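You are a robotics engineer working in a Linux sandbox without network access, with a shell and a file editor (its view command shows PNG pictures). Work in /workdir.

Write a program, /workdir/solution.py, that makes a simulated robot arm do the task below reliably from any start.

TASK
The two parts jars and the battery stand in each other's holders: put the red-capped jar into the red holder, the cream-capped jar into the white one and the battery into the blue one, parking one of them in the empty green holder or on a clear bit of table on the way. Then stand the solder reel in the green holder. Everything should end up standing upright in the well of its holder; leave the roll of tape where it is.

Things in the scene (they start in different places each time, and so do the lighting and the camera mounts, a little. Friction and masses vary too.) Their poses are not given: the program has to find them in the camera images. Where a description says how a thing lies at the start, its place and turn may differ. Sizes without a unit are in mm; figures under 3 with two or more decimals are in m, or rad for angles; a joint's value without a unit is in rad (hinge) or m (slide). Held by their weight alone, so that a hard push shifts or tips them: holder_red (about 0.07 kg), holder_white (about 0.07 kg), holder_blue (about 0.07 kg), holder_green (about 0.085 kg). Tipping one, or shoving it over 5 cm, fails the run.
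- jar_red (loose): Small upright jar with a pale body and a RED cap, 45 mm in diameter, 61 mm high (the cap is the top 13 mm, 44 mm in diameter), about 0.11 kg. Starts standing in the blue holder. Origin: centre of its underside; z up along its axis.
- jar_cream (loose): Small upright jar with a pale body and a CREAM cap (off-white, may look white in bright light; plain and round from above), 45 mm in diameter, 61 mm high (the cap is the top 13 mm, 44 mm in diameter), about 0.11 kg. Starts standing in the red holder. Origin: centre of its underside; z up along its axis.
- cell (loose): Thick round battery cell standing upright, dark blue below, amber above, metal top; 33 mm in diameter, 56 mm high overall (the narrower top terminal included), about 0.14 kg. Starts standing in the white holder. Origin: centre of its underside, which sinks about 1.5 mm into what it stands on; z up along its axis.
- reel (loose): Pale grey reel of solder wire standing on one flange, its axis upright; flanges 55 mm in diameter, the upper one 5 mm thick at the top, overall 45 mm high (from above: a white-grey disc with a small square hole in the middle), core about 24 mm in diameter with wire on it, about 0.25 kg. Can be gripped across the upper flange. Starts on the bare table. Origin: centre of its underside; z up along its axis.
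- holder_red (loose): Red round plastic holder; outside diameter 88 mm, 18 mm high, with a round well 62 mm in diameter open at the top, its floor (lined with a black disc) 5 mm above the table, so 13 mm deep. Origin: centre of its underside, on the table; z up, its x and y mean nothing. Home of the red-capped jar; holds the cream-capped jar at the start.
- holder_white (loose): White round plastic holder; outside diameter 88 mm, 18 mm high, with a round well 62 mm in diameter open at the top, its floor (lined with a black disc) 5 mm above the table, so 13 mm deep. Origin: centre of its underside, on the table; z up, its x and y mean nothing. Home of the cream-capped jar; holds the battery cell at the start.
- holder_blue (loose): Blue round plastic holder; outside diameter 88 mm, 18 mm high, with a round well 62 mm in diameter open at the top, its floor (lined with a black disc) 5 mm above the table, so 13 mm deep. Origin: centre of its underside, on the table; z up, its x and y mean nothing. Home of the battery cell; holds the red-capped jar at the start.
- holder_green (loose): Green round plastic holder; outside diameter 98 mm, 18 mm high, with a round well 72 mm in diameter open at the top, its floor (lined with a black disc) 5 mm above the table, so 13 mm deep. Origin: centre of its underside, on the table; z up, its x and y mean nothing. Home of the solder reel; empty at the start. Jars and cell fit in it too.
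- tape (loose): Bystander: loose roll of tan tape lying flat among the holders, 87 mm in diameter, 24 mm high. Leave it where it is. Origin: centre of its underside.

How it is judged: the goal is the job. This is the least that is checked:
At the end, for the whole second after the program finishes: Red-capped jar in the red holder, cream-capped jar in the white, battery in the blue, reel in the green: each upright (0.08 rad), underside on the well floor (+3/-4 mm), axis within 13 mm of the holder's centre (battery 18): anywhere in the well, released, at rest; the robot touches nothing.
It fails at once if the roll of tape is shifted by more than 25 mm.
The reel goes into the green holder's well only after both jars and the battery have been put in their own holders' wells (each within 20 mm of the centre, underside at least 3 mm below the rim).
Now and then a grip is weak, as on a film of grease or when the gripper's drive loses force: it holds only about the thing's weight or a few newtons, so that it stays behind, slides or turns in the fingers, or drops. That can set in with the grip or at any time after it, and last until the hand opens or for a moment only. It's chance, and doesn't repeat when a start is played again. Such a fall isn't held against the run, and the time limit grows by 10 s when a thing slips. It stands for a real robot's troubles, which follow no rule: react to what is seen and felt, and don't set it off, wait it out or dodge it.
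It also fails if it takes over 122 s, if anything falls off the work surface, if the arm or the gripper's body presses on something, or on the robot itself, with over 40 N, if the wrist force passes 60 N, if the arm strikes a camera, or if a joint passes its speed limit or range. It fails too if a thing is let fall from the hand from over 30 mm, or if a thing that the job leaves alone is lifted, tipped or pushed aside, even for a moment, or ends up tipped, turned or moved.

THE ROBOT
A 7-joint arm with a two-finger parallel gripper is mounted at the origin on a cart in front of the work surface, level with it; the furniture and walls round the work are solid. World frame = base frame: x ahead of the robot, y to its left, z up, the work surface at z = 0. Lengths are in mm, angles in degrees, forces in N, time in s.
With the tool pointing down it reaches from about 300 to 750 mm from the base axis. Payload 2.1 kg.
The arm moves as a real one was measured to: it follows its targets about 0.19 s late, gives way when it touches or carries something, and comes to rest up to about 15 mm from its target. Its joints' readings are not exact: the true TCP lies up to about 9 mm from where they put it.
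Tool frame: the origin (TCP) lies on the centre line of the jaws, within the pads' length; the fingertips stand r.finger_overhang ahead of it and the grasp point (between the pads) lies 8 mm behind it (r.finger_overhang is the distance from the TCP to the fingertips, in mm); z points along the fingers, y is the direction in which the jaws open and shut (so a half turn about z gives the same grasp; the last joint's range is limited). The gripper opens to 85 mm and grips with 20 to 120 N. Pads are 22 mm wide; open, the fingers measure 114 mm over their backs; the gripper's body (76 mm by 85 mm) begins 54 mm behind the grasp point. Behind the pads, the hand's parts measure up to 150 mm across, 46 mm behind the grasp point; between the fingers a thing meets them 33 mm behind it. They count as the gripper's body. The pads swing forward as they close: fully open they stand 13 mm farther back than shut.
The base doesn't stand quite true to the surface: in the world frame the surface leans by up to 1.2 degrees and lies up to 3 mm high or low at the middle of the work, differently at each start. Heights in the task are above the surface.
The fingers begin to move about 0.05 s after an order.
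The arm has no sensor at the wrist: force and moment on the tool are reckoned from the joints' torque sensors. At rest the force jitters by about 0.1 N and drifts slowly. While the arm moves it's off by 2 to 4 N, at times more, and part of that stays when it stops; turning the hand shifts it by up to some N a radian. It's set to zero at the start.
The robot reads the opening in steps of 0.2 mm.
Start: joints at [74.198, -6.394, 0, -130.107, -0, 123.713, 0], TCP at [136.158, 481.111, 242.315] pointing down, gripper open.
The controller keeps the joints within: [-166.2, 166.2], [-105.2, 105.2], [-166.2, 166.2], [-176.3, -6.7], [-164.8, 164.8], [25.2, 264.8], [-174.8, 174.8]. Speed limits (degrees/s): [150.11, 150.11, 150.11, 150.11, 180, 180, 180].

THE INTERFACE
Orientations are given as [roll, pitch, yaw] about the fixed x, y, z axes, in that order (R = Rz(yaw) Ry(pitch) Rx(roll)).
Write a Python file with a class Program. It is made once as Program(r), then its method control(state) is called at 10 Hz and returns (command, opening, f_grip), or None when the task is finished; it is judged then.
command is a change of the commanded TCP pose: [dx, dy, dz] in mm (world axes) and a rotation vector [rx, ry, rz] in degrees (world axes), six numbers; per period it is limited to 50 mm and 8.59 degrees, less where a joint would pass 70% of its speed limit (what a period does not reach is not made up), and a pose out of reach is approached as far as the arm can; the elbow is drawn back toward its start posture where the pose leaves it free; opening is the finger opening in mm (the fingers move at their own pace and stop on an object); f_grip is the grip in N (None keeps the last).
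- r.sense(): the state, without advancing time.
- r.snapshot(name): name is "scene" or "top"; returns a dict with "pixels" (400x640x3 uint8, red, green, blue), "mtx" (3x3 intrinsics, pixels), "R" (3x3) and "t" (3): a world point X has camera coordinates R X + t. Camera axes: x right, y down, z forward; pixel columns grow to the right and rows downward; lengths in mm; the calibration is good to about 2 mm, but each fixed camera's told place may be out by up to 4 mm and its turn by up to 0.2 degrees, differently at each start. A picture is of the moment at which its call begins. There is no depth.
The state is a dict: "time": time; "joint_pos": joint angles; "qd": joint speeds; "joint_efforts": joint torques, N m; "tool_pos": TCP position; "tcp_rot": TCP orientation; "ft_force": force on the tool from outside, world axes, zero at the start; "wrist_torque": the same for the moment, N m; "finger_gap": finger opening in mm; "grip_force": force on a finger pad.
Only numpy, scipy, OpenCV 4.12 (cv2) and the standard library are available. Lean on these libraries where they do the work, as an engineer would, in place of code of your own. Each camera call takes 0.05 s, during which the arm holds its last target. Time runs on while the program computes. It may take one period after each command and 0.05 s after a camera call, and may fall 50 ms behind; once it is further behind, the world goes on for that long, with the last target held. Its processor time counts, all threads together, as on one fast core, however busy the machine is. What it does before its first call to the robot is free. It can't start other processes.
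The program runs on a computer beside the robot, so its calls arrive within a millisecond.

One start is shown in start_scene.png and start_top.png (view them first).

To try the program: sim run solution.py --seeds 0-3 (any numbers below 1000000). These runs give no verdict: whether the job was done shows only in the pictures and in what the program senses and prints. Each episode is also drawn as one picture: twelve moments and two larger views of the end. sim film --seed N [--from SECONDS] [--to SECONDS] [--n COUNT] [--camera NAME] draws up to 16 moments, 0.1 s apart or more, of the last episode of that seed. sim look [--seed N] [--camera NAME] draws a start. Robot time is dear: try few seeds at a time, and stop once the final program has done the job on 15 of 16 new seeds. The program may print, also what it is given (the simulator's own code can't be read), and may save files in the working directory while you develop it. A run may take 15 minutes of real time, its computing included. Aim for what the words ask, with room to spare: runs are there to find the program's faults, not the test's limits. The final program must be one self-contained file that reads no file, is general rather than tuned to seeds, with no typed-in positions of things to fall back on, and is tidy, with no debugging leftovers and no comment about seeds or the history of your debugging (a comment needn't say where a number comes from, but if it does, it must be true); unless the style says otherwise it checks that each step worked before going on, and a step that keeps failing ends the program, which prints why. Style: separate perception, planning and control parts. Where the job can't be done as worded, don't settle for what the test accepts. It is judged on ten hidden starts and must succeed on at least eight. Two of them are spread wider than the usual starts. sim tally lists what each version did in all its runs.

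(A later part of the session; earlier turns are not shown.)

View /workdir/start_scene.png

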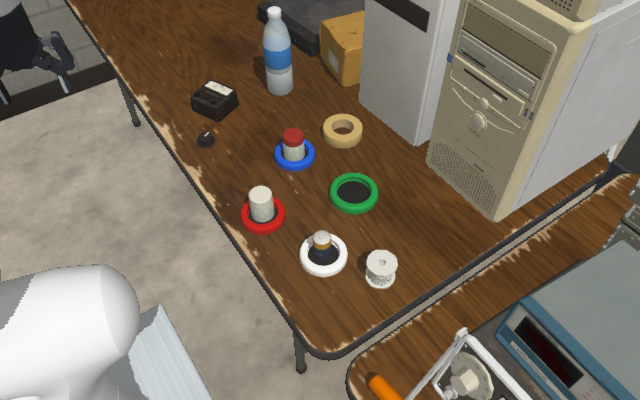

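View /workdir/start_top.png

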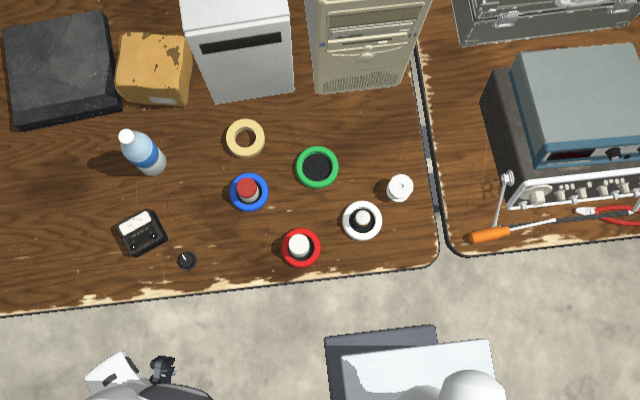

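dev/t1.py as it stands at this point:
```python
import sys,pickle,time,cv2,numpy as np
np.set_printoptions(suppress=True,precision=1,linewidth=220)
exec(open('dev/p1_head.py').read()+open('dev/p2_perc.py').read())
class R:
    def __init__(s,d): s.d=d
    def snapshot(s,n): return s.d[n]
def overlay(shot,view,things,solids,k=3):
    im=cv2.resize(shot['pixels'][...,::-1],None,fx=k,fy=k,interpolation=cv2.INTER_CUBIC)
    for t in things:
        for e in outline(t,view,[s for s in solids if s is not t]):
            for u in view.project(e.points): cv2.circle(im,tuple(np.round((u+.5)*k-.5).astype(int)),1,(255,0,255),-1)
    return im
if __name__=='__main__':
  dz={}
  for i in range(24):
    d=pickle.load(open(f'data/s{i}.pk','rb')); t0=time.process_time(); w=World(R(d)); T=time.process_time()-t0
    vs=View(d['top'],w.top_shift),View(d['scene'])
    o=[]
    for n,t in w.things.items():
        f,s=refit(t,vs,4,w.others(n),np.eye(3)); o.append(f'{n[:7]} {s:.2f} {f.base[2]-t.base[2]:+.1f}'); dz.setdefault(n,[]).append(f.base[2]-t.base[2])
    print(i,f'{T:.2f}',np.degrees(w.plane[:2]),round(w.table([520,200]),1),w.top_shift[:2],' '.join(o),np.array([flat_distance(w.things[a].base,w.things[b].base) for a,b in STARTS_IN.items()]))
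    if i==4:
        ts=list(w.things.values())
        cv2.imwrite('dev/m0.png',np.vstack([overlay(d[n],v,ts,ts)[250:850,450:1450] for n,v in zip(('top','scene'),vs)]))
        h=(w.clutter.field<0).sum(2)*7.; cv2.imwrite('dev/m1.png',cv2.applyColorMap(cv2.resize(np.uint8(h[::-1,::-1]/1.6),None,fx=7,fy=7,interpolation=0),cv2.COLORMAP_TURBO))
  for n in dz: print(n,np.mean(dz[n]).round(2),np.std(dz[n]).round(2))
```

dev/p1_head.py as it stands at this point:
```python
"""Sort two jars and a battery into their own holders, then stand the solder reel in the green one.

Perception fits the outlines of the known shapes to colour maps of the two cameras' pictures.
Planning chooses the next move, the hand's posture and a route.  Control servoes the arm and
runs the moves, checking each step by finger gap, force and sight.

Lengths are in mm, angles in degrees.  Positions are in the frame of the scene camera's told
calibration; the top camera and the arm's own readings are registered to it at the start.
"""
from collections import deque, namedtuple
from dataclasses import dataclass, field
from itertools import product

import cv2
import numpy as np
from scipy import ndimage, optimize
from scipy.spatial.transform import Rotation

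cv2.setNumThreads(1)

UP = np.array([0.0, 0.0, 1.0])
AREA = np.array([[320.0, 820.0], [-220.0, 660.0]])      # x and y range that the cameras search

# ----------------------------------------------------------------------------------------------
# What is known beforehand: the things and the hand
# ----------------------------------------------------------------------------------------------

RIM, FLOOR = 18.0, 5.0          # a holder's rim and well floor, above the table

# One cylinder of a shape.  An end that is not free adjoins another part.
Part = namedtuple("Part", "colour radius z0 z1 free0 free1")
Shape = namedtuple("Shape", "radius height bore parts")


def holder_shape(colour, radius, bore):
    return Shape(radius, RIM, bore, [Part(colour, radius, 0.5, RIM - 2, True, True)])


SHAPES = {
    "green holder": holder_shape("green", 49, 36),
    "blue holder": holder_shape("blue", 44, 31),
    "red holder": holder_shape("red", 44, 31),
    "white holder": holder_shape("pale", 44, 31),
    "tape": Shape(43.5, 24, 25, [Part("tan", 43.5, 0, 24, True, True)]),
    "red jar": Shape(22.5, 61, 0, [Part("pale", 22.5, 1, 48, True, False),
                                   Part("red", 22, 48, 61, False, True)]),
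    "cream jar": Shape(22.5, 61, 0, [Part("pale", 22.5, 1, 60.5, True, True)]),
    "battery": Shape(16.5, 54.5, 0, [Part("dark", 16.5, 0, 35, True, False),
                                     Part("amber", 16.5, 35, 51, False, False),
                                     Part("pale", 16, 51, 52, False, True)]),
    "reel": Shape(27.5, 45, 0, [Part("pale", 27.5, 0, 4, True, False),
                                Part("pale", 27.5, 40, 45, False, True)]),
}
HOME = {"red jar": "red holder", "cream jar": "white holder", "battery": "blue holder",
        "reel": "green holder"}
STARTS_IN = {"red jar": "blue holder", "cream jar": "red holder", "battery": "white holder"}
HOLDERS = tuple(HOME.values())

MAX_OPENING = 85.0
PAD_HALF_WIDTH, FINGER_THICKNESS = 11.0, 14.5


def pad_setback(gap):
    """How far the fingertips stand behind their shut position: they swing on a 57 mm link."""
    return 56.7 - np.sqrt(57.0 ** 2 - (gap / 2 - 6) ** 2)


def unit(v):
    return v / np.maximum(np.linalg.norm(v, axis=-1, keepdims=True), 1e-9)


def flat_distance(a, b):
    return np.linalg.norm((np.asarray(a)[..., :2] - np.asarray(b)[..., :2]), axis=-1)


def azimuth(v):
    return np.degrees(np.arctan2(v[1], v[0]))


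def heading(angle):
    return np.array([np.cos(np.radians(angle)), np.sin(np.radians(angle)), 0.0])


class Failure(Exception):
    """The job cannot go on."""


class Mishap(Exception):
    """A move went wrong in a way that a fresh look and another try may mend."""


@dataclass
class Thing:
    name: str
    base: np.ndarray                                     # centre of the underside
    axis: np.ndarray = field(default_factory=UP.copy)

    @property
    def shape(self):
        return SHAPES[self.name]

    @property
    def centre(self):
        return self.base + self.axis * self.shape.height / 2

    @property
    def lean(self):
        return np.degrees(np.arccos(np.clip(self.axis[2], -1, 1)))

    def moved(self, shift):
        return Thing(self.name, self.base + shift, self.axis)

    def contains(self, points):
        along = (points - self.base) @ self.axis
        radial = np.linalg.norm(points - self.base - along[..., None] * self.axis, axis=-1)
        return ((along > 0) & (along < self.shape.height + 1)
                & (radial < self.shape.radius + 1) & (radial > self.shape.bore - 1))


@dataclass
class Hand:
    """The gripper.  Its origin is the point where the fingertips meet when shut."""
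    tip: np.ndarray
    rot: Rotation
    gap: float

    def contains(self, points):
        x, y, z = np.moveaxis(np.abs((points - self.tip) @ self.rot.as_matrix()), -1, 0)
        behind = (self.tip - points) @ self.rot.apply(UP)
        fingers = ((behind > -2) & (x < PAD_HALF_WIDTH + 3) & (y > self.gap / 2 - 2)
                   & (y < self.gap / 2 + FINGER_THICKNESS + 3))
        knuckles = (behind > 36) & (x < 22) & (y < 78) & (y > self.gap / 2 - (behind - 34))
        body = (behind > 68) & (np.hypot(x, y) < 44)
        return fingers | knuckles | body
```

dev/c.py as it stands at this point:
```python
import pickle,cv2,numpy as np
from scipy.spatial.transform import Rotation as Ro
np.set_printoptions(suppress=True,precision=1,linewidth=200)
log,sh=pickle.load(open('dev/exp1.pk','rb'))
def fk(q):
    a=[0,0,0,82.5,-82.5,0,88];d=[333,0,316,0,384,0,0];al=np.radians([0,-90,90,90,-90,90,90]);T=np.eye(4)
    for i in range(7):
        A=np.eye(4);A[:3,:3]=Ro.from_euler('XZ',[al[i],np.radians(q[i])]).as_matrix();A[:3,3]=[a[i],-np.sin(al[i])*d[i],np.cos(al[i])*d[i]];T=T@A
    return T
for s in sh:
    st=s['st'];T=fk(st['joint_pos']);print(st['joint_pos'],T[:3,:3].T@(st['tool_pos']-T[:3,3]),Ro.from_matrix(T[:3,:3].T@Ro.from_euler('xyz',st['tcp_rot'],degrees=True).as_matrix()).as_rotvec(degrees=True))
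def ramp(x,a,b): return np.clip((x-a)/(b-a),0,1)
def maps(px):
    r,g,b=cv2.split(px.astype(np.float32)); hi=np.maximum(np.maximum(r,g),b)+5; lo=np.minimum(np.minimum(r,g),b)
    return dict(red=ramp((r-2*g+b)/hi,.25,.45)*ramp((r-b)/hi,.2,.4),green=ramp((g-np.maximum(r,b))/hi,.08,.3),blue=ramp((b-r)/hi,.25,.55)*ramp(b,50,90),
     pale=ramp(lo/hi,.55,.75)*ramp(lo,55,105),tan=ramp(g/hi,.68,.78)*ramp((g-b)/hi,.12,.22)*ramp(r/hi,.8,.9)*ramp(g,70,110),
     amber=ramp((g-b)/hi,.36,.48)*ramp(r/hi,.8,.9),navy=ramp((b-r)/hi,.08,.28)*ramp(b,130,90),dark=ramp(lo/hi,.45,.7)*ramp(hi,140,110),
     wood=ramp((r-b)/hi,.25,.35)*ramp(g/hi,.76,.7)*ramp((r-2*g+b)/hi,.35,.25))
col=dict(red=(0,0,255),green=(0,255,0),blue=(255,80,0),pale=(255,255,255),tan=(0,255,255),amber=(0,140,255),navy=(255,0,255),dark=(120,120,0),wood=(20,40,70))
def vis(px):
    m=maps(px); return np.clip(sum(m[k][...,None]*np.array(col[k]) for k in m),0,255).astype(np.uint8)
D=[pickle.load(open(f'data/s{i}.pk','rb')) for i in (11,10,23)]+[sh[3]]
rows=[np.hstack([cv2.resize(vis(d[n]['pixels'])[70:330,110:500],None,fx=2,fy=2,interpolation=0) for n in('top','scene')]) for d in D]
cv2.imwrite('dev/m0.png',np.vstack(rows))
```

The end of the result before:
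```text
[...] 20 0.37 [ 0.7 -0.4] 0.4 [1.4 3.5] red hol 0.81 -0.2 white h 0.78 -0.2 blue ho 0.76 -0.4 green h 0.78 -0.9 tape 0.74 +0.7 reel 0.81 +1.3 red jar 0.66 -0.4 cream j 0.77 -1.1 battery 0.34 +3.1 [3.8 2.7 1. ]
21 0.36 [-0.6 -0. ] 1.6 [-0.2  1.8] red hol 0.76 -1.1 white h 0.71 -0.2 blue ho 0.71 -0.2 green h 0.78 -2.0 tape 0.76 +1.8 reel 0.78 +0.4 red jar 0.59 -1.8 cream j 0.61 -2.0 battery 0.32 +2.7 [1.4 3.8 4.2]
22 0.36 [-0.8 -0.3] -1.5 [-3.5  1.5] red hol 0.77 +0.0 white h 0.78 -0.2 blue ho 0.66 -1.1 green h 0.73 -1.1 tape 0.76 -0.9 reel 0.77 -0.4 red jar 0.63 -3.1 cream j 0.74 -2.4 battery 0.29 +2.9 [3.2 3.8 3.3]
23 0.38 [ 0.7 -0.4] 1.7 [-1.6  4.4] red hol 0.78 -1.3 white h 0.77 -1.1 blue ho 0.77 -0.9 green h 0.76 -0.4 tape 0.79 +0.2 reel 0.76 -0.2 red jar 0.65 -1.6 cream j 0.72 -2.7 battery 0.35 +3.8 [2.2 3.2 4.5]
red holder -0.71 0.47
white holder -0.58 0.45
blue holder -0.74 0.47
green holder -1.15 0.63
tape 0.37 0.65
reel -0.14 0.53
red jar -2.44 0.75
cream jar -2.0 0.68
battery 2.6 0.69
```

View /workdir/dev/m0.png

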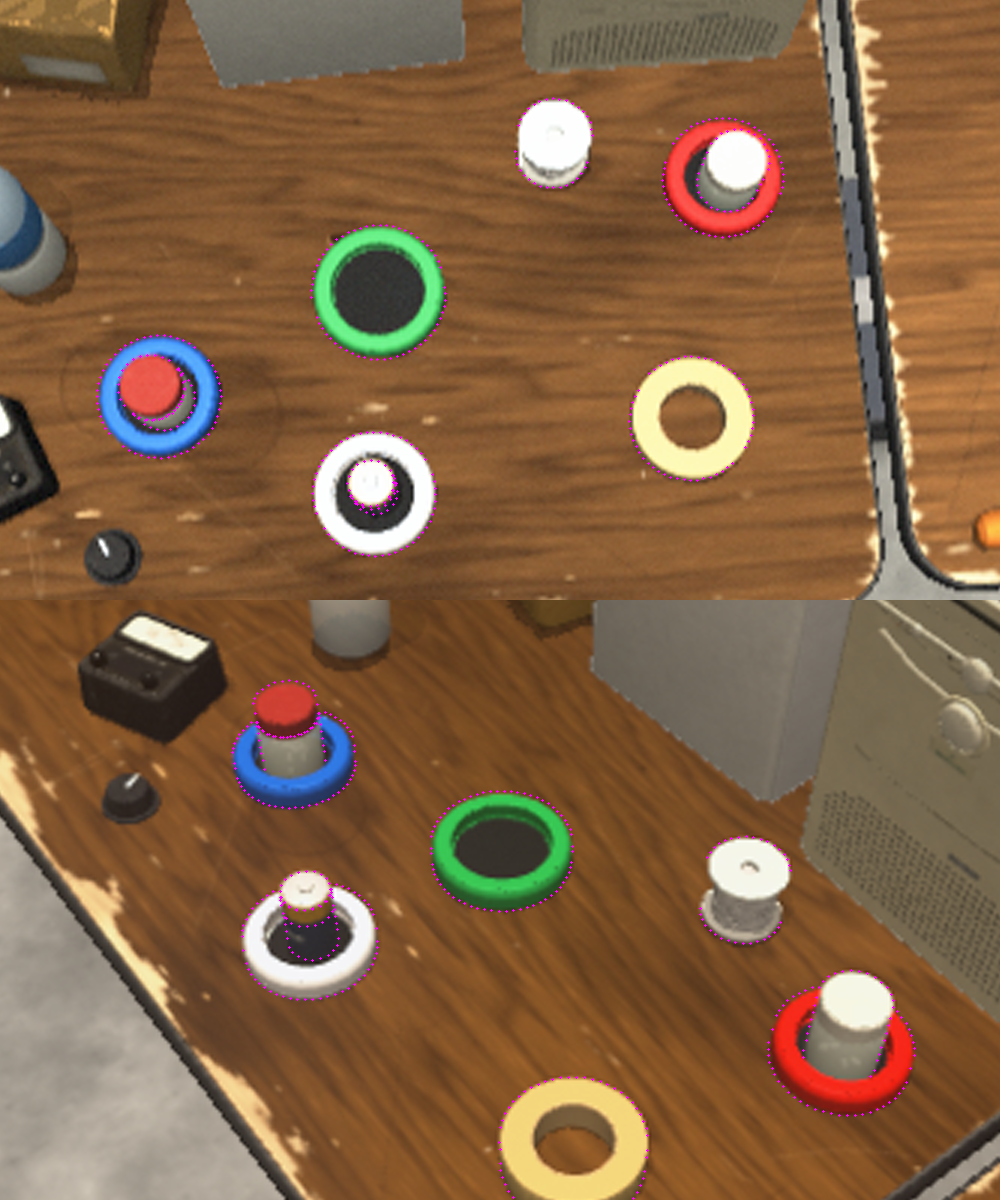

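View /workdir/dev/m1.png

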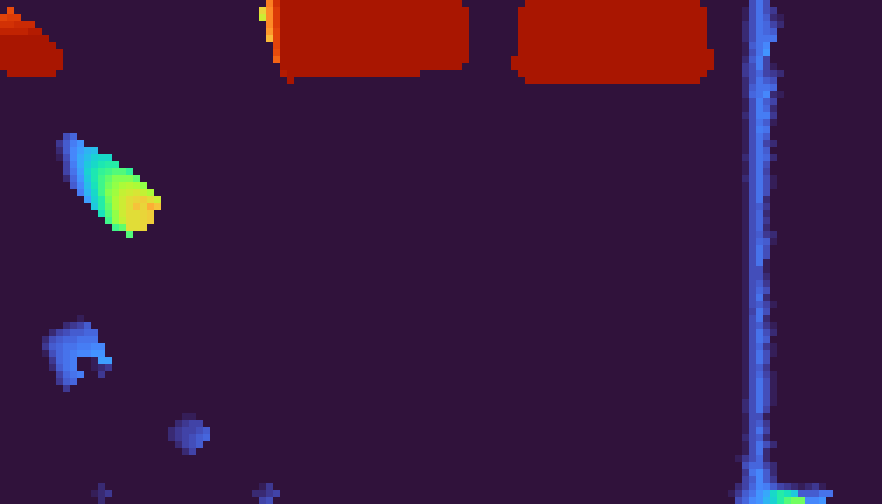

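```bash
cd /workdir; cat > dev/t2.py <<'E'
exec(open('dev/t1.py').read().split("if __name__")[0])
W=[]
for i in range(0,24,2):
    d=pickle.load(open(f'data/s{i}.pk','rb')); w=World(R(d)); W.append((w,(View(d['top'],w.top_shift),View(d['scene']))))
def tune(n,mk,x):
    def f(x):
        SHAPES[n]=SHAPES[n]._replace(parts=mk(*x)); s=0
        for w,vs in W:
            t=refit(w.things[n],vs,2,w.others(n))[0]
            s+=contrast(vs[1],outline(t,vs[1],w.others(n)),np.zeros((1,3)))[0]+contrast(vs[0],outline(t,vs[0],w.others(n)),np.zeros((1,3)))[0]
        return -s/len(W)/2
    x=np.array(x,float); b=f(x); b0=b
    for it in range(2):
      for i in range(len(x)):
        for s in(1,-1):
            while True:
                y=x.copy(); y[i]+=s*(1 if it==0 else .5); v=f(y)
                if v<b: x,b=y,v
                else: break
    print(n,x,b0,b)
tune('red jar',lambda a,b,c,r,q:[Part('pale',r,a,b,True,False),Part('red',q,b,c,False,True)],[1,48,61,22.5,22])
tune('cream jar',lambda a,c,r:[Part('pale',r,a,c,True,True)],[1,60.5,22.5])
tune('battery',lambda a,b,c,r:[Part('dark',16.5,0,a,True,False),Part('amber',16.5,a,b,False,False),Part('pale',r,b,c,False,True)],[37,52,54,16])
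tune('reel',lambda a,c,r:[Part('pale',r,a,4,True,False),Part('pale',r,40,c,False,True)],[0,45,27.5])
tune('red holder',lambda a,c,r:[Part('red',r,a,c,True,True)],[.5,16,44])
tune('white holder',lambda a,c,r:[Part('pale',r,a,c,True,True)],[.5,16,44])
tune('green holder',lambda a,c,r:[Part('green',r,a,c,True,True)],[.5,16,49])
for w,vs in W:
    o=[]
    for v in vs:
        g=area_grid(10); m=v.sample('wood',g)>.9; u=np.round(v.project(g[m])).astype(int); o.append([np.median((c*v.channels[3])[u[:,1],u[:,0]]) for c in v.channels[:3]])
    print(np.array(o).ravel())
E
OMP_NUM_THREADS=1 OPENBLAS_NUM_THREADS=1 python3 dev/t2.py
```

```text
red jar [ 2.5 44.5 59.  22.  21. ] -0.6152762797392777 -0.6576148178554967
cream jar [ 5. 58. 22.] -0.7052182680143958 -0.7379997630170968
battery [39.  54.5 53.5 16. ] -0.3200095459189513 -0.33276120533652453
reel [ 1.5 44.  27.5] -0.7854879900959192 -0.798401112010812
red holder [ 1.5 13.5 44. ] -0.7656401100488487 -0.7881716942657594
white holder [ 2.  13.5 44. ] -0.7735981957287632 -0.797035816267424
green holder [ 2.5 13.5 49. ] -0.7493751892157393 -0.7863501353396308
[120.  83.  50. 111.  74.  41.]
[118.  79.  46. 108.  68.  32.]
[133.  89.  51. 122.  76.  37.]
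[118.  80.  50. 116.  74.  37.]
[139.  89.  50. 132.  80.  37.]
[122.  83.  51. 119.  76.  39.]
[120.  81.  47. 102.  66.  31.]
[130.  87.  52. 110.  72.  39.]
[122.  82.  46. 114.  70.  31.]
[118.  79.  47. 119.  75.  38.]
[110.  75.  45. 104.  67.  34.]
[140.  92.  53. 118.  74.  37.]
```

```bash
cd /workdir; python3 - <<'E'
s=open('dev/p1_head.py').read()
s=s.replace('radius, 0.5, RIM - 2,','radius, 2, RIM - 4,').replace('''Part("pale", 22.5, 1, 48, True, False)''','''Part("pale", 22, 2.5, 45, True, False)''').replace('Part("red", 22, 48, 61,','Part("red", 21.5, 45, 59,')
s=s.replace('Part("pale", 22.5, 1, 60.5,','Part("pale", 22, 3, 58.5,').replace('16.5, 0, 35,','16.5, 1, 39,').replace('16.5, 35, 51,','16.5, 39, 53.5,').replace('16, 51, 52,','16, 53.5, 54,').replace('27.5, 0, 4,','27.5, 1.5, 4,').replace('27.5, 40, 45,','27.5, 40, 44,')
s=s.replace('# One cylinder of a shape.  An end','# One cylinder of a shape as it shows in a picture, rounded edges left off.\n# An end')
open('dev/p1_head.py','w').write(s)
E
cat >> dev/p2_perc.py <<'E'
    def holder_of(self, thing):
        """The name of the holder in whose well the thing stands, or None."""
        for name in HOLDERS:
            holder = self.things[name]
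            play = holder.shape.bore - thing.shape.radius
            if thing.lean < UPRIGHT and flat_distance(holder.base, thing.base) < play + 3:
                return name
        return None

    def find_fingertips(self, hand):
        """How far the shut fingertips, resting on the table, are from where the arm reckons them."""
        view = self.scene_view()
        x, y, z = hand.rot.as_matrix().T
        front = -x * np.sign(x @ (hand.tip - view.eye))
        across, along = np.linspace(-9, 9, 8)[:, None], np.linspace(4, 24, 5)[:, None]
        points = [hand.tip + PAD_HALF_WIDTH * front + across * y]
        normals = [np.tile(unit(np.cross(y, view.eye - hand.tip)), (len(across), 1))]
        normals[0] *= np.sign(normals[0] @ z)[:, None]
        for sign in (-1, 1):
            points.append(hand.tip + sign * FINGER_THICKNESS * y - along * z)
            normals.append(np.tile(sign * y, (len(along), 1)))
        edges = [Edge("wood", np.vstack(points), -np.vstack(normals))]
        shift, score = best_shift([(view, edges)], LEVEL, 22)
        log('tips', shift, score, pic=(view, edges, shift))
        return shift if score > .35 else None

    def sight_held(self, thing, hand, sag=40):
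        """How far a held thing appears to the side of, and above, where it should be; with a score."""
        view = self.scene_view()
        side = unit(np.cross(UP, thing.base - view.eye))
        solids = [hand, *self.others(thing.name)]
        found = thing
        for drop, reach in ((sag / 2 - 4, (6, sag / 2 + 4)), (0, 2)):
            edges = outline(found, view, solids)
            lowered = [e._replace(points=e.points - drop * UP) for e in edges]
            shift, score = best_shift([(view, lowered)], [side, UP], reach)
            found = found.moved(shift - drop * UP)
        log('held', thing.name, (found.base - thing.base) @ side, (found.base - thing.base)[2], score, pic=(view, edges, shift))
        return found.base - thing.base, score

    def sight_standing(self, thing, hand, reach):
        """Refit a thing of known height in the scene camera, with the hand about."""
        view = self.scene_view()
        for name in HOLDERS:
            holder = self.things[name]
            if flat_distance(holder.base, thing.base) < holder.shape.radius:
                seen, score = refit(holder, [view], 10, [hand, thing, *self.others(name)])
                log('  holder', name, seen.base - holder.base, score)
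                if score > .45 and flat_distance(seen.base, holder.base) > 2:
                    self.things[name] = seen
        seen, score = refit(thing, [view], reach, [hand, *self.others(thing.name)])
        log('standing', thing.name, seen.base - thing.base, score, pic=(view, outline(seen, view, [hand, *self.others(thing.name)]), 0))
        return seen, score


E
sed -i 's/^HOLDERS = .*/&\nUPRIGHT = 8.0                   # a thing that leans less than this counts as standing/' dev/p1_head.py
cat > dev/p3_plan.py <<'E'
# ----------------------------------------------------------------------------------------------
# Planning
# ----------------------------------------------------------------------------------------------

GRASP_HEIGHT = 40.0             # the middle of the pads above a thing's underside
PAD_MIDDLE = 19.0               # the middle of the pads behind the fingertips
TRAVEL_HEIGHT = 80.0            # of the empty hand's tip above the table
CARRY_HEIGHT = 36.0             # least height of a carried thing's underside above the table
CARRY_MARGIN = 14.0             # kept between a carried thing and what it passes over
SHOULDER = np.array([0.0, 0.0, 333.0])
FLANGE_TO_TIP, WRIST_OFFSET = 280.0, 88.0

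# Balls that cover the hand and wrist: x, y, z in the tool frame from the tip, and radius.
HAND_BALLS = np.array([[0, 50, -25, 14], [0, -50, -25, 14], [0, 56, -62, 22], [0, -56, -62, 22],
                       [0, 54, -95, 22], [0, -54, -95, 22], [0, 0, -105, 43], [0, 0, -150, 43],
                       [0, 0, -195, 48], [44, 44, -200, 32], [0, 0, -280, 54], [0, 0, -325, 52]], float)


def posture(yaw, tilt):
    """The tool pointing down, its fingers swung toward the heading `yaw` about the jaws' axis."""
    yaw, tilt = np.broadcast_arrays(yaw, tilt)
    return Rotation.from_euler("xyz", np.stack([np.full(yaw.shape, 180), -tilt, yaw], -1), degrees=True)


def grasp_tip(thing, rot):
    """Where the hand's tip must be to hold the thing between the middles of the pads."""
    reach = PAD_MIDDLE + pad_setback(2 * thing.shape.radius)
    return thing.base + GRASP_HEIGHT * thing.axis + reach * rot.apply(UP)


class Planner:
    def __init__(self, world):
        self.world = world

    def next_move(self):
        """The next (thing, holder) to bring together, or None when all are home."""
        things = self.world.things
        place = {name: self.world.holder_of(things[name]) for name in HOME}
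        astray = [name for name in STARTS_IN if place[name] != HOME[name]]
        for name in sorted(astray, key=lambda n: place[n] is not None):
            if HOME[name] not in place.values():
                return name, HOME[name]
        if astray:
            in_wells = [name for name in astray if place[name]]
            return min(in_wells, key=lambda n: SHAPES[n].radius), HOME["reel"]
        return None if place["reel"] == HOME["reel"] else ("reel", HOME["reel"])

    def hand_room(self, tips, rots):
        """The least distance between the hand and the clutter, for each pose."""
        centres = tips[..., None, :] + HAND_BALLS[:, :3] @ np.swapaxes(rots.as_matrix(), -1, -2)
        return (self.world.clutter.distance(centres) - HAND_BALLS[:, 3]).min(axis=-1)

    def posture_cost(self, thing, yaws, tilts):
        """Prefers room round the hand, easy reach, and the scene camera looking between the fingers."""
        rots = posture(yaws, tilts)
        tips = grasp_tip(thing, rots)
        flange = tips - FLANGE_TO_TIP * rots.apply(UP)
        stretch = np.linalg.norm(flange - SHOULDER, axis=-1) - WRIST_OFFSET
        askew = np.abs(yaws - azimuth(thing.base - self.world.scene_eye))
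        return (np.maximum(30 - self.hand_room(tips, rots), 0) ** 2 / 10
                + np.maximum(stretch - 620, 0) ** 2 / 100 + askew ** 2 / 100 + np.abs(tilts) / 2)

    def postures(self, thing, goal):
        """The hand's orientations for taking and for setting down: one tilt, and a yaw for each."""
        yaws, tilts = np.meshgrid(np.arange(-20, 111, 5.0), np.arange(0, 21, 5.0))
        costs = [self.posture_cost(t, yaws.ravel(), tilts.ravel()).reshape(yaws.shape) for t in (thing, goal)]
        row = sum(cost.min(axis=1) for cost in costs).argmin()
        return [posture(yaws[row, cost[row].argmin()], tilts[row, 0]) for cost in costs]

    def route(self, hand, tip, rot, load=None):
        """A gently bowed path of the tip to `tip`; with a load, it also avoids passing over things.

        Returns the path and the height above the table that the load's underside needs.
        """
        u = np.linspace(0, 1, 25)[:, None]
        line = hand.tip + u * (tip - hand.tip)
        across = np.cross(UP, tip - hand.tip)
        bows = np.array(list(product(np.linspace(-.8, .8, 11), repeat=2)))
        paths = line + (bows[:, :1, None] * (1 - u) + bows[:, 1:, None] * u) * 3 * u * (1 - u) * across
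        rots = Rotation.from_rotvec(u * (rot * hand.rot.inv()).as_rotvec()) * hand.rot
        steps = np.linalg.norm(np.diff(paths, axis=1), axis=-1).mean(axis=1, keepdims=True)
        toll = 1 + np.maximum(25 - self.hand_room(paths, rots), 0) ** 2 / 10
        toll += np.maximum(np.abs(flat_distance(paths, SHOULDER) - 560) - 170, 0) / 3
        heights = np.full(len(paths), CARRY_HEIGHT)
        if load is not None:
            spots = paths + (load.base - hand.tip)
            toll += 3 * ramp(self.world.clutter.distance(spots * [1, 1, 0]), 70, 30)
            toll += 5 * ramp(spots[..., 0] - AREA[0, 0], 70, 30)
            for other in self.world.others(load.name):
                gap = flat_distance(spots, other.base) - other.shape.radius - load.shape.radius
                top = other.centre[2] + other.shape.height / 2 - self.world.table(other.base)
                tall = top > CARRY_HEIGHT
                near = (gap < (FINGER_THICKNESS + 10 if tall else 8)).any(axis=1)
                heights[near] = np.maximum(heights[near], top + CARRY_MARGIN)
                toll += 3 * ramp(gap, 15, -5)
        best = ((toll * steps).sum(axis=1) + 8 * heights).argmin()
        return paths[best], heights[best]

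    def clear_spot(self, near, name=None):
        """A bare bit of table with room for the hand, close to `near` if there is a choice."""
        grid = area_grid(10).reshape(-1, 3)
        room = np.minimum(self.world.clutter.distance(grid), grid[:, 0] - AREA[0, 0])
        for other in self.world.others(name):
            room = np.minimum(room, flat_distance(grid, other.base) - other.shape.radius)
        cost = (flat_distance(grid, near) + 12 * np.maximum(75 - room, 0)
                + 5 * np.maximum(flat_distance(grid, SHOULDER) - 680, 0))
        return self.world.on_table(grid[cost.argmin()])


E
cat > dev/p4_ctl.py <<'E'
# ----------------------------------------------------------------------------------------------
# Control
# ----------------------------------------------------------------------------------------------

PERIOD = 0.1
GRIP_FORCE = 60.0
CONTACT_FORCE = 4.0
BUMP_FORCE = 15.0
MAX_TRIES = 4


class Arm:
    """Makes the hand follow a goal pose in spite of the arm's lag, sag and friction.

    Its motions are generators that yield once per control period.
    """
    LAG = np.array([.1, .3, .35, .2, .05])      # weights of the last commands in the present pose

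    def __init__(self, robot):
        self.overhang = robot.finger_overhang
        self.offset = np.zeros(3)               # from the arm's readings to the cameras' frame
        self.read(robot.sense())
        self.tip, self.rot = self.hand.tip, self.hand.rot
        self.opening = MAX_OPENING
        self.sent = deque([(self.tcp, self.rot)] * len(self.LAG), maxlen=len(self.LAG))
        self.bias = np.zeros(6)
        self.adapting = True

    def read(self, state):
        self.state = state
        self.tcp = np.array(state["tool_pos"])
        self.force = np.array(state["ft_force"])
        rot = Rotation.from_euler("xyz", state["tcp_rot"], degrees=True)
        self.hand = Hand(self.tcp + self.overhang * rot.apply(UP) + self.offset, rot, state["finger_gap"])

    def command(self):
        """The step to the goal pose, plus what the arm has lately fallen short of its commands."""
        if self.adapting:
            short = self.LAG @ [np.r_[p - self.tcp, (r * self.hand.rot.inv()).as_rotvec(degrees=True)]
                                for p, r in self.sent]
            speed = np.linalg.norm(self.sent[0][0] - self.sent[-1][0]) / (PERIOD * (len(self.LAG) - 1))
            self.bias += (short - self.bias) * 0.6 / (1 + speed / 120)
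            self.bias = np.clip(self.bias, [-30] * 3 + [-5] * 3, [30] * 3 + [5] * 3)
        position = self.tip - self.offset - self.overhang * self.rot.apply(UP) + self.bias[:3]
        rot = Rotation.from_rotvec(self.bias[3:], degrees=True) * self.rot
        last_position, last_rot = self.sent[0]
        self.sent.appendleft((position, rot))
        return np.r_[position - last_position, (rot * last_rot.inv()).as_rotvec(degrees=True)]

    def shift_frame(self, shift):
        self.offset = self.offset + shift
        self.tip = self.tip + shift
        self.read(self.state)

    def wait(self, seconds):
        for _ in range(round(seconds / PERIOD)):
            yield

    def glide(self, path, rot=None, speed=300.0, accel=600.0):
        """Move the goal smoothly through the path's points, turning to `rot` on the way."""
        path = np.vstack([self.tip, path])
        along = np.r_[0, np.cumsum(np.linalg.norm(np.diff(path, axis=0), axis=1))]
        start = self.rot
        turn = np.zeros(3) if rot is None else (rot * start.inv()).as_rotvec(degrees=True)
        duration = max(1.5 * along[-1] / speed, np.sqrt(6 * along[-1] / accel),
                       1.5 * np.linalg.norm(turn) / 65, PERIOD)
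        for u in np.linspace(0, 1, int(np.ceil(duration / PERIOD)) + 1)[1:]:
            u = u * u * (3 - 2 * u)
            self.tip = np.array([np.interp(u * along[-1], along, column) for column in path.T])
            self.rot = Rotation.from_rotvec(u * turn, degrees=True) * start
            yield

    def settle(self, tolerance, patience=1.2):
        """Wait for the hand to come to rest at its goal."""
        for _ in range(round(patience / PERIOD)):
            before = self.hand.tip
            yield
            if max(np.linalg.norm(self.hand.tip - self.tip),
                   np.linalg.norm(self.hand.tip - before)) < tolerance:
                break
        log('  settled', self.hand.tip - self.tip)
        if np.linalg.norm(self.hand.tip - self.tip) > 20:
            raise Mishap("the arm does not reach its goal")

    def feel_down(self, lowest, slow_from):
        """Lower the hand until it meets something (True) or its tip is down at `lowest` (False)."""
        recent = deque([self.force[2]] * 6, maxlen=6)
        speed = 0.0
        for _ in range(80):
            if self.force[2] - np.median(recent) > CONTACT_FORCE:
                log('  contact', self.force[2] - np.median(recent), self.hand.tip - self.tip)
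                self.tip = np.r_[self.tip[:2], self.hand.tip[2]]
                return True
            if self.hand.tip[2] < lowest:
                break
            recent.append(self.force[2])
            speed = min(speed + 15, 50 if self.tip[2] > slow_from else 20)
            self.tip = np.r_[self.tip[:2], max(self.tip[2] - speed * PERIOD, lowest - 8)]
            yield
        self.tip = np.r_[self.tip[:2], self.hand.tip[2]]
        return False

    def fingers(self, opening):
        """Move the fingers and wait for them to stop."""
        self.opening = opening
        yield
        for _ in range(12):
            before = self.hand.gap
            yield
            if abs(self.hand.gap - before) < 0.5:
                break


def watched(motion, check):
    """Run a motion, calling `check` after each period."""
    for _ in motion:
        yield
        check()


class Program:
    def __init__(self, robot):
        self.robot = robot
        self.arm = Arm(robot)
        self.job = self.run()

    def control(self, state):
        self.arm.read(state)
        try:
            next(self.job)
        except StopIteration:
            return None
        except (Failure, Mishap) as reason:
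            print(f"Stopped: {reason}")
            return None
        return self.arm.command(), self.arm.opening, GRIP_FORCE

    def run(self):
        self.world = World(self.robot)
        self.planner = Planner(self.world)
        yield from self.locate_hand()
        while move := self.planner.next_move():
            log('MOVE', move)
            yield from self.transfer(*move)
        print("Done: everything stands in its holder.")

    def travel(self, point, rot):
        """Take the empty hand to travelling height over a point."""
        arm = self.arm
        tip = self.world.on_table(point) + TRAVEL_HEIGHT * UP
        path, _ = self.planner.route(Hand(arm.tip, arm.rot, arm.opening), tip, rot)
        yield from arm.glide(path, rot, speed=380, accel=800)
        yield from arm.settle(4)

    def rise(self):
        yield from self.arm.glide(self.world.on_table(self.arm.tip) + TRAVEL_HEIGHT * UP)
        yield from self.arm.settle(8)

    def locate_hand(self):
        """Touch the table with shut fingers and see where they are, to correct the arm's readings."""
        arm, world = self.arm, self.world
        spot = self.planner.clear_spot(np.mean([world.things[name].base for name in HOLDERS], axis=0))
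        arm.opening = 0.0
        yield from self.travel(spot, posture(azimuth(spot - world.scene_eye), 0))
        yield from arm.glide(spot + 30 * UP)
        if not (yield from arm.feel_down(spot[2] - 22, spot[2] + 20)):
            raise Failure("the table is not where the cameras show it")
        yield from arm.wait(.2)
        arm.shift_frame((world.table(arm.hand.tip) - arm.hand.tip[2]) * UP)
        shift = world.find_fingertips(arm.hand)
        if shift is None:
            raise Failure("cannot see the fingertips")
        arm.shift_frame(shift)
        log('offset', spot, arm.offset)
        yield from self.rise()

    def load(self):
        """The held thing, where it is if it has not moved in the fingers."""
        hand = self.arm.hand
        return Thing(self.held.name, hand.tip + hand.rot.apply(self.held.base), hand.rot.apply(self.held.axis))

    def hold(self, thing):
        hand = self.arm.hand
        back = hand.rot.inv()
        self.held = Thing(thing.name, back.apply(thing.base - hand.tip), back.apply(thing.axis))

    def tip_for(self, base, rot):
        return base - rot.apply(self.held.base)

    def transfer(self, name, holder):
        arm, world = self.arm, self.world
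        thing = world.things[name]
        goal = Thing(name, world.things[holder].base + FLOOR * UP)
        take_rot, put_rot = self.planner.postures(thing, goal)
        log('postures', take_rot.as_euler('xyz', degrees=True)[1:], put_rot.as_euler('xyz', degrees=True)[1:], thing.base, goal.base)
        width = 2 * thing.shape.radius
        arm.opening = min(width + 34, MAX_OPENING)
        tip = grasp_tip(thing, take_rot)
        yield from self.travel(tip, take_rot)
        yield from arm.glide(tip, accel=350)
        yield from arm.settle(1.5, .9)
        yield from arm.fingers(0)
        log('gap', arm.hand.gap, arm.state['grip_force'])
        seen, score = world.sight_standing(thing, arm.hand, 10)
        self.hold(seen)
        log('held at', self.held.base, 'planned', take_rot.inv().apply(thing.base - tip))

        def check():
            log('   g', arm.hand.gap, arm.state['grip_force'], arm.force)
            if arm.hand.gap < width - 8:
                raise Mishap("lost")
            world.sight_held(self.load(), arm.hand)

        end = self.tip_for(goal.base, put_rot)
        path, height = self.planner.route(Hand(arm.tip, arm.rot, width), end, put_rot, seen)
        path[:, 2] = world.table(path) + height + (end - goal.base)[2]
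        log('height', height)
        yield from arm.glide(path[0], accel=350)
        yield from arm.settle(6)
        check()
        yield from watched(arm.glide(path, put_rot, speed=300, accel=600), check)
        yield from arm.settle(2)
        shift, score = world.sight_held(self.load(), arm.hand)
        self.hold(self.load().moved(shift * [1, 1, 0]))
        end = self.tip_for(goal.base, put_rot)
        yield from arm.glide(np.r_[end[:2], arm.tip[2]])
        touched = yield from arm.feel_down(end[2] - 7, end[2] + 22)
        yield from arm.wait(.1)
        log('down', touched, arm.hand.tip - end, arm.force)
        world.sight_standing(goal, arm.hand, 10)
        yield from arm.fingers(min(width + 26, MAX_OPENING))
        yield from self.rise()
        seen, score = world.sight_standing(goal, arm.hand, 14)
        world.things[name] = seen
E
cat > dev/devtail.py <<'E'

# ---- development harness ----
import pickle as _pk, hashlib as _h, os as _os
np.set_printoptions(suppress=True, precision=1, linewidth=200)
_L = dict(lines=[], pics=[], trace=[], t=0, shots=[])
def log(*a, pic=None):
    s = f"{_L['t']:.1f} " + ' '.join(f'{x:.2f}' if isinstance(x, (float, np.floating)) else str(x) for x in a)
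    _L['lines'].append(s)
    if pic is not None:
        v, edges, shift = pic
        uv = [v.project(e.points + shift) for e in edges]
        if uv: _L['pics'].append((s, v.pixels, np.vstack(uv)))
_vi = View.__init__
def _init(self, shot, *a):
    _vi(self, shot, *a); self.pixels = shot['pixels']
View.__init__ = _init
_P = Program
class Program(_P):
    def control(self, st):
        _L['t'] = st['time']
        try:
            out = super().control(st)
        except Exception:
            import traceback; traceback.print_exc(); log(traceback.format_exc()); out = None
        _L['trace'].append((st, self.arm.tip.copy(), self.arm.hand.tip.copy(), self.arm.bias.copy()))
        if not hasattr(self, 'tag'):
            self.tag = _h.md5(self.world.scene_eye.tobytes()).hexdigest()[:6] if hasattr(self, 'world') else 'none'
            print('TAG', self.tag); self.n = 0; self.f = open(f'/workdir/runs/{self.tag}.log', 'w')
        self.f.write(''.join(l + '\n' for l in _L['lines'][self.n:])); self.f.flush(); self.n = len(_L['lines'])
        if out is None or (st['time'] > 121 and not hasattr(self, 'dumped')):
            self.dumped = True
            _pk.dump(_L, open(f'/workdir/runs/{self.tag}.pk', 'wb'))
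        return out
E
cat > dev/go.sh <<'E'
#!/bin/bash
# usage: go.sh seeds [extra.py]
cd /workdir; mkdir -p runs
cat dev/p1_head.py dev/p2_perc.py dev/p3_plan.py dev/p4_ctl.py dev/devtail.py $2 > dev/trial.py
sim run dev/trial.py --seeds $1 > runs/last.txt
python3 - <<'P'
import re,os
t=open('runs/last.txt').read()
for s,h in re.findall(r'^seed (\d+): .*?TAG (\w+)',t,re.S|re.M):
    for e in('log','pk'):
        if os.path.exists(f'runs/{h}.{e}'): os.rename(f'runs/{h}.{e}',f'runs/s{s}.{e}')
print(re.sub(r' +TAG \w+\n|  printed:\n|\(forces smoothed.*limit\)','',t))
P
E
cat > dev/pics.py <<'E'
import sys,pickle,cv2,numpy as np,re
L=pickle.load(open(f'runs/s{sys.argv[1]}.pk','rb')); pat=sys.argv[2] if len(sys.argv)>2 else '.'
t0,t1=(map(float,sys.argv[3:5]) if len(sys.argv)>4 else (0,999))
T=[]
for s,px,uv in L['pics']:
    if not re.search(pat,s) or not t0<=float(s.split()[0])<=t1: continue
    c=np.round(uv.mean(0)); k=4; im=cv2.resize(cv2.getRectSubPix(px[...,::-1].copy(),(75,75),tuple(c)),None,fx=k,fy=k,interpolation=cv2.INTER_CUBIC)
    for u in uv: cv2.circle(im,tuple(np.round((u-c+37.5)*k-.5).astype(int)),1,(255,0,255),-1)
    cv2.putText(im,s[:42],(2,12),0,.42,(0,255,255)); T.append(im)
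T=T[:30]
while len(T)%6: T.append(T[0]*0)
cv2.imwrite('dev/m0.png',np.vstack([np.hstack(T[i:i+6]) for i in range(0,len(T),6)]))
E
chmod +x dev/go.sh; time dev/go.sh 0; grep -v '   g' runs/s0.log; python3 dev/pics.py 0 'tips|standing'
```

```text
seed 0: stopped at 69.90 s: the program stopped with an error, or used up its computing time (69.9 s, 0.35 s of it while the program computed)
  peaks : {'wrist_N': 7.86, 'joint_speed': 0.31}
    Traceback (most recent call last):
      File "/workdir/dev/trial.py", line 815, in control
        _pk.dump(_L, open(f'/workdir/runs/{self.tag}.pk', 'wb'))
        ~~~~~~~~^^^^^^^^^^^^^^^^^^^^^^^^^^^^^^^^^^^^^^^^^^^^^^^^
    OSError: [Errno 27] File too large
    Done: everything stands in its holder.
seed 0 drawn, picture: /workdir/pics/film_26_0.png
1 run

4.0   settled [3.7 1.6 0.8]
6.3   contact 5.40 [0.9 0.2 7. ]
6.5 tips [-0.4 10.9  0. ] 0.68
6.5 offset [630.  170.    0.4] [-0.4 10.9 -1. ]
7.8   settled [4.1 1.2 4.9]
7.8 MOVE ('battery', 'green holder')
7.8 postures [ 0. 55.] [ 0. 50.] [542.4 255.6   7.5] [519.2  91.    4. ]
9.5   settled [-3.2 -1.3  1.9]
11.4   settled [2.4 0.7 0.7]
11.8 gap 31.46 59.62
11.8   holder white holder [0. 0. 0.] 0.80
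11.8 standing battery [1.3 0.  0. ] 0.47
11.8 held at [-1.5 -0.2 20.8] planned [-0.  -0.  20.3]
11.8 height 36.00
12.8   settled [2.1 0.4 2. ]
12.8 held battery 0.67 0.89 0.47
13.0 held battery 0.89 0.67 0.47
13.2 held battery 0.89 0.89 0.46
13.3 held battery 0.44 0.89 0.42
13.4 held battery -0.67 0.22 0.43
13.6 held battery 1.11 -0.44 0.58
13.8 held battery 0.22 -0.22 0.64
13.9 held battery 0.44 0.00 0.68
14.1 held battery 0.22 0.00 0.70
14.2 held battery 0.00 0.00 0.71
14.3 held battery -0.22 -0.22 0.71
14.5 held battery -0.44 0.00 0.70
14.7 held battery -0.22 0.44 0.57
14.8 held battery -0.89 0.44 0.51
15.4   settled [-0.4  1.2  0.5]
15.4 held battery -1.11 0.22 0.48
17.2   contact 5.06 [0.4 0.2 6.8]
17.3 down True [1.  0.3 1.8] [ 0.1 -0.9  2. ]
17.3   holder green holder [-0.2 -0.4  0. ] 0.86
17.3 standing battery [2.2 1.6 0. ] 0.46
18.9   settled [4.5 2.4 5.9]
18.9   holder green holder [-0.2 -0.4  0. ] 0.83
18.9 standing battery [2.2 1.1 0. ] 0.45
18.9 MOVE ('cream jar', 'white holder')
18.9 postures [ 0. 50.] [ 0. 55.] [432.6   5.9   2.4] [542.4 257.8   7.5]
21.0   settled [-3.   0.8  0.4]
22.9   settled [ 2.3 -0.1 -1.7]
23.3 gap 43.68 61.60
23.3   holder red holder [-0.2 -0.7  0. ] 0.90
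23.3 standing cream jar [ 4.2 -2.2  0. ] 0.59
23.3 held at [-1.3  1.9 18.9] planned [ 0.  -0.  18.9]
23.3 height 36.00
24.2   settled [2.5 0.7 1. ]
24.2 held cream jar 0.22 0.44 0.58
24.4 held cream jar 0.22 1.33 0.64
24.6 held cream jar -0.89 -0.22 0.59
24.7 held cream jar 0.00 0.67 0.64
24.9 held cream jar 0.67 1.11 0.57
25.0 held cream jar 0.67 0.89 0.60
25.1 held cream jar 0.00 2.67 0.62
25.3 held cream jar 0.67 2.44 0.70
25.4 held cream jar 0.89 2.67 0.62
25.6 held cream jar 0.89 2.67 0.62
25.8 held cream jar 1.11 3.11 0.61
25.9 held cream jar 1.56 3.33 0.56
26.1 held cream jar 1.78 3.33 0.53
26.2 held cream jar 2.44 3.56 0.53
26.4 held cream jar 2.44 3.56 0.58
26.5 held cream jar 2.67 3.56 0.57
26.6 held cream jar 2.89 3.33 0.59
26.8 held cream jar 2.22 3.11 0.49
26.9 held cream jar 3.11 3.11 0.46
27.1 held cream jar 3.33 3.56 0.44
27.2 held cream jar 2.22 3.11 0.43
27.4 held cream jar 3.33 2.67 0.47
28.2   settled [-1.6  1.1  0.2]
28.2 held cream jar 3.11 2.22 0.41
30.3   contact 4.30 [ 1.5 -0.   7. ]
30.4 down True [ 1.9  0.2 -4. ] [ 0.9 -0.2  2.6]
30.4   holder white holder [0. 0. 0.] 0.80
30.4 standing cream jar [5.1 7.3 0. ] 0.18
31.9   settled [4.1 2.  6.1]
31.9   holder white holder [0. 0. 0.] 0.79
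31.9 standing cream jar [2.7 0.9 0. ] 0.39
31.9 MOVE ('red jar', 'red holder')
31.9 postures [ 0. 65.] [ 0. 50.] [497.8 429.2  11.3] [432.    2.1   2.4]
33.4   settled [-2.1  2.7 -1.4]
35.3   settled [ 2.4  0.9 -2.2]
35.8 gap 43.47 60.96
35.8   holder blue holder [-1.6 -1.1  0. ] 0.76
35.8 standing red jar [-1.1  1.3  0. ] 0.62
35.8 held at [-0.7 -3.3 19.3] planned [ 0.  -0.  18.9]
35.8 height 37.99
36.8   settled [2.1 1.7 0.8]
36.8 held red jar 0.22 -0.44 0.67
36.9 held red jar 0.00 -0.67 0.66
37.0 held red jar 0.00 -0.67 0.67
37.2 held red jar 0.22 -0.67 0.67
37.4 held red jar 0.00 -0.22 0.66
37.5 held red jar 0.00 -0.67 0.68
37.6 held red jar 0.22 -0.89 0.70
37.8 held red jar 0.00 -0.67 0.67
38.0 held red jar -0.67 -0.67 0.65
38.1 held red jar -0.44 -0.89 0.65
38.2 held red jar -1.56 -1.11 0.74
38.4 held red jar -2.00 -1.33 0.75
38.5 held red jar -2.22 -1.56 0.77
38.7 held red jar -2.67 -2.22 0.76
38.9 held red jar -2.89 -2.67 0.77
39.0 held red jar -3.33 -2.89 0.78
39.1 held red jar -3.56 -3.33 0.80
39.3 held red jar -3.78 -3.33 0.77
39.5 held red jar -4.22 -3.33 0.78
39.6 held red jar -4.44 -3.56 0.77
39.8 held red jar -4.44 -3.33 0.76
39.9 held red jar -4.67 -3.11 0.74
40.0 held red jar -4.89 -2.89 0.72
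40.2 held red jar -5.11 -2.89 0.71
40.9   settled [-0.5  0.7  0. ]
40.9 held red jar -4.67 -2.67 0.74
42.6   contact 5.74 [1.7 0.3 7.5]
42.7 down True [2.  0.3 6.4] [ 0.6 -0.8  5.2]
42.7   holder red holder [-0.2 -0.7  0. ] 0.89
42.7 standing red jar [2.9 0.  0. ] 0.74
44.1   settled [3.2 0.4 5.3]
44.1   holder red holder [-0.4 -0.4  0. ] 0.90
44.1 standing red jar [2.4 0.4 0. ] 0.59
44.1 MOVE ('battery', 'blue holder')
44.1 postures [ 0. 50.] [ 0. 65.] [521.4  92.1   4. ] [502.4 431.2  11.3]
46.4   settled [4.  0.5 0.7]
48.3   settled [2.5 0.2 0.6]
48.7 gap 31.67 59.66
48.7   holder green holder [-0.2 -0.4  0. ] 0.86
48.7 standing battery [ 2.9 -1.6  0. ] 0.47
48.7 held at [-1.4  1.3 21.1] planned [ 0.  -0.  20.3]
48.7 height 36.00
49.8   settled [ 2.2 -0.4  2. ]
49.8 held battery 0.44 0.44 0.50
49.9 held battery 0.44 0.44 0.50
50.0 held battery 0.22 0.22 0.50
50.2 held battery 0.44 0.22 0.51
50.4 held battery 0.67 0.22 0.57
50.5 held battery 0.44 0.00 0.69
50.6 held battery 1.33 0.00 0.69
50.8 held battery 1.11 0.44 0.68
51.0 held battery 1.33 0.22 0.68
51.1 held battery 2.00 0.67 0.67
51.2 held battery 2.67 0.67 0.65
51.4 held battery 2.89 0.89 0.64
51.5 held battery 3.11 0.89 0.64
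51.7 held battery 3.33 0.89 0.62
51.9 held battery 3.33 1.11 0.63
52.0 held battery 4.00 1.11 0.63
52.1 held battery 4.00 0.89 0.54
52.3 held battery 3.78 0.89 0.54
52.5 held battery 4.22 1.11 0.52
52.6 held battery 4.44 1.56 0.47
52.8 held battery 4.44 1.56 0.42
52.9 held battery 4.67 1.33 0.39
53.9   settled [-1.  -1.   0.2]
53.9 held battery 4.44 1.78 0.42
56.1   contact 4.88 [0.5 0.8 9.4]
56.2 down True [ 0.5  0.8 -3.6] [-2.  -1.5  4.7]
56.2   holder blue holder [-2.7 -1.3  0. ] 0.77
56.2 standing battery [-0.2 -1.3  0. ] 0.35
57.8   settled [3.5 3.  5.5]
57.8   holder blue holder [0. 0. 0.] 0.77
57.8 standing battery [-0.7 -1.6  0. ] 0.38
57.8 MOVE ('reel', 'green holder')
57.8 postures [ 0. 70.] [ 0. 50.] [409.7 343.5   4.7] [519.2  91.    4. ]
59.8   settled [-2.4 -2.3  1.3]
61.8   settled [ 1.5  1.1 -0.7]
62.3 gap 49.89 62.15
62.3 standing reel [-1.3  0.9  0. ] 0.79
62.3 held at [-1.8 -2.6 17.3] planned [ 0.  -0.  17.1]
62.3 height 37.99
63.5   settled [1.6 1.3 4.2]
63.5 held reel -0.22 0.00 0.81
63.6 held reel 0.22 0.00 0.81
63.8 held reel 0.00 0.00 0.81
63.9 held reel 0.00 -0.44 0.81
64.0 held reel 0.00 -0.44 0.81
64.2 held reel -0.67 -0.44 0.80
64.3 held reel -0.67 -0.22 0.82
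64.5 held reel -0.89 -0.22 0.81
64.7 held reel -1.33 -0.67 0.82
64.8 held reel -1.33 -0.22 0.82
65.0 held reel -1.78 0.22 0.82
65.1 held reel -2.00 0.22 0.82
65.2 held reel -2.22 0.67 0.82
65.4 held reel -2.44 0.89 0.82
65.5 held reel -2.89 0.89 0.83
65.7 held reel -2.89 1.11 0.83
65.8 held reel -2.89 1.11 0.82
66.0 held reel -2.89 1.33 0.83
66.7   settled [ 0.3  1.6 -0.1]
66.7 held reel -3.11 1.33 0.83
68.3   contact 5.90 [ 0.5 -0.2  4. ]
68.4 down True [ 1.1 -0.1  3. ] [ 1.3 -0.9 -0.5]
68.4   holder green holder [-0.2 -0.4  0. ] 0.86
68.4 standing reel [3.3 2.7 0. ] 0.82
69.8   settled [3.8 1.2 5.9]
69.8   holder green holder [-0.2 -0.4  0. ] 0.84
69.8 standing reel [3.1 2.7 0. ] 0.84

real	1m45.616s
user	0m0.057s
sys	0m0.017s
Traceback (most recent call last):
  File "/workdir/dev/pics.py", line 2, in <module>
    L=pickle.load(open(f'runs/s{sys.argv[1]}.pk','rb')); pat=sys.argv[2] if len(sys.argv)>2 else '.'
_pickle.UnpicklingError: pickle data was truncated
```

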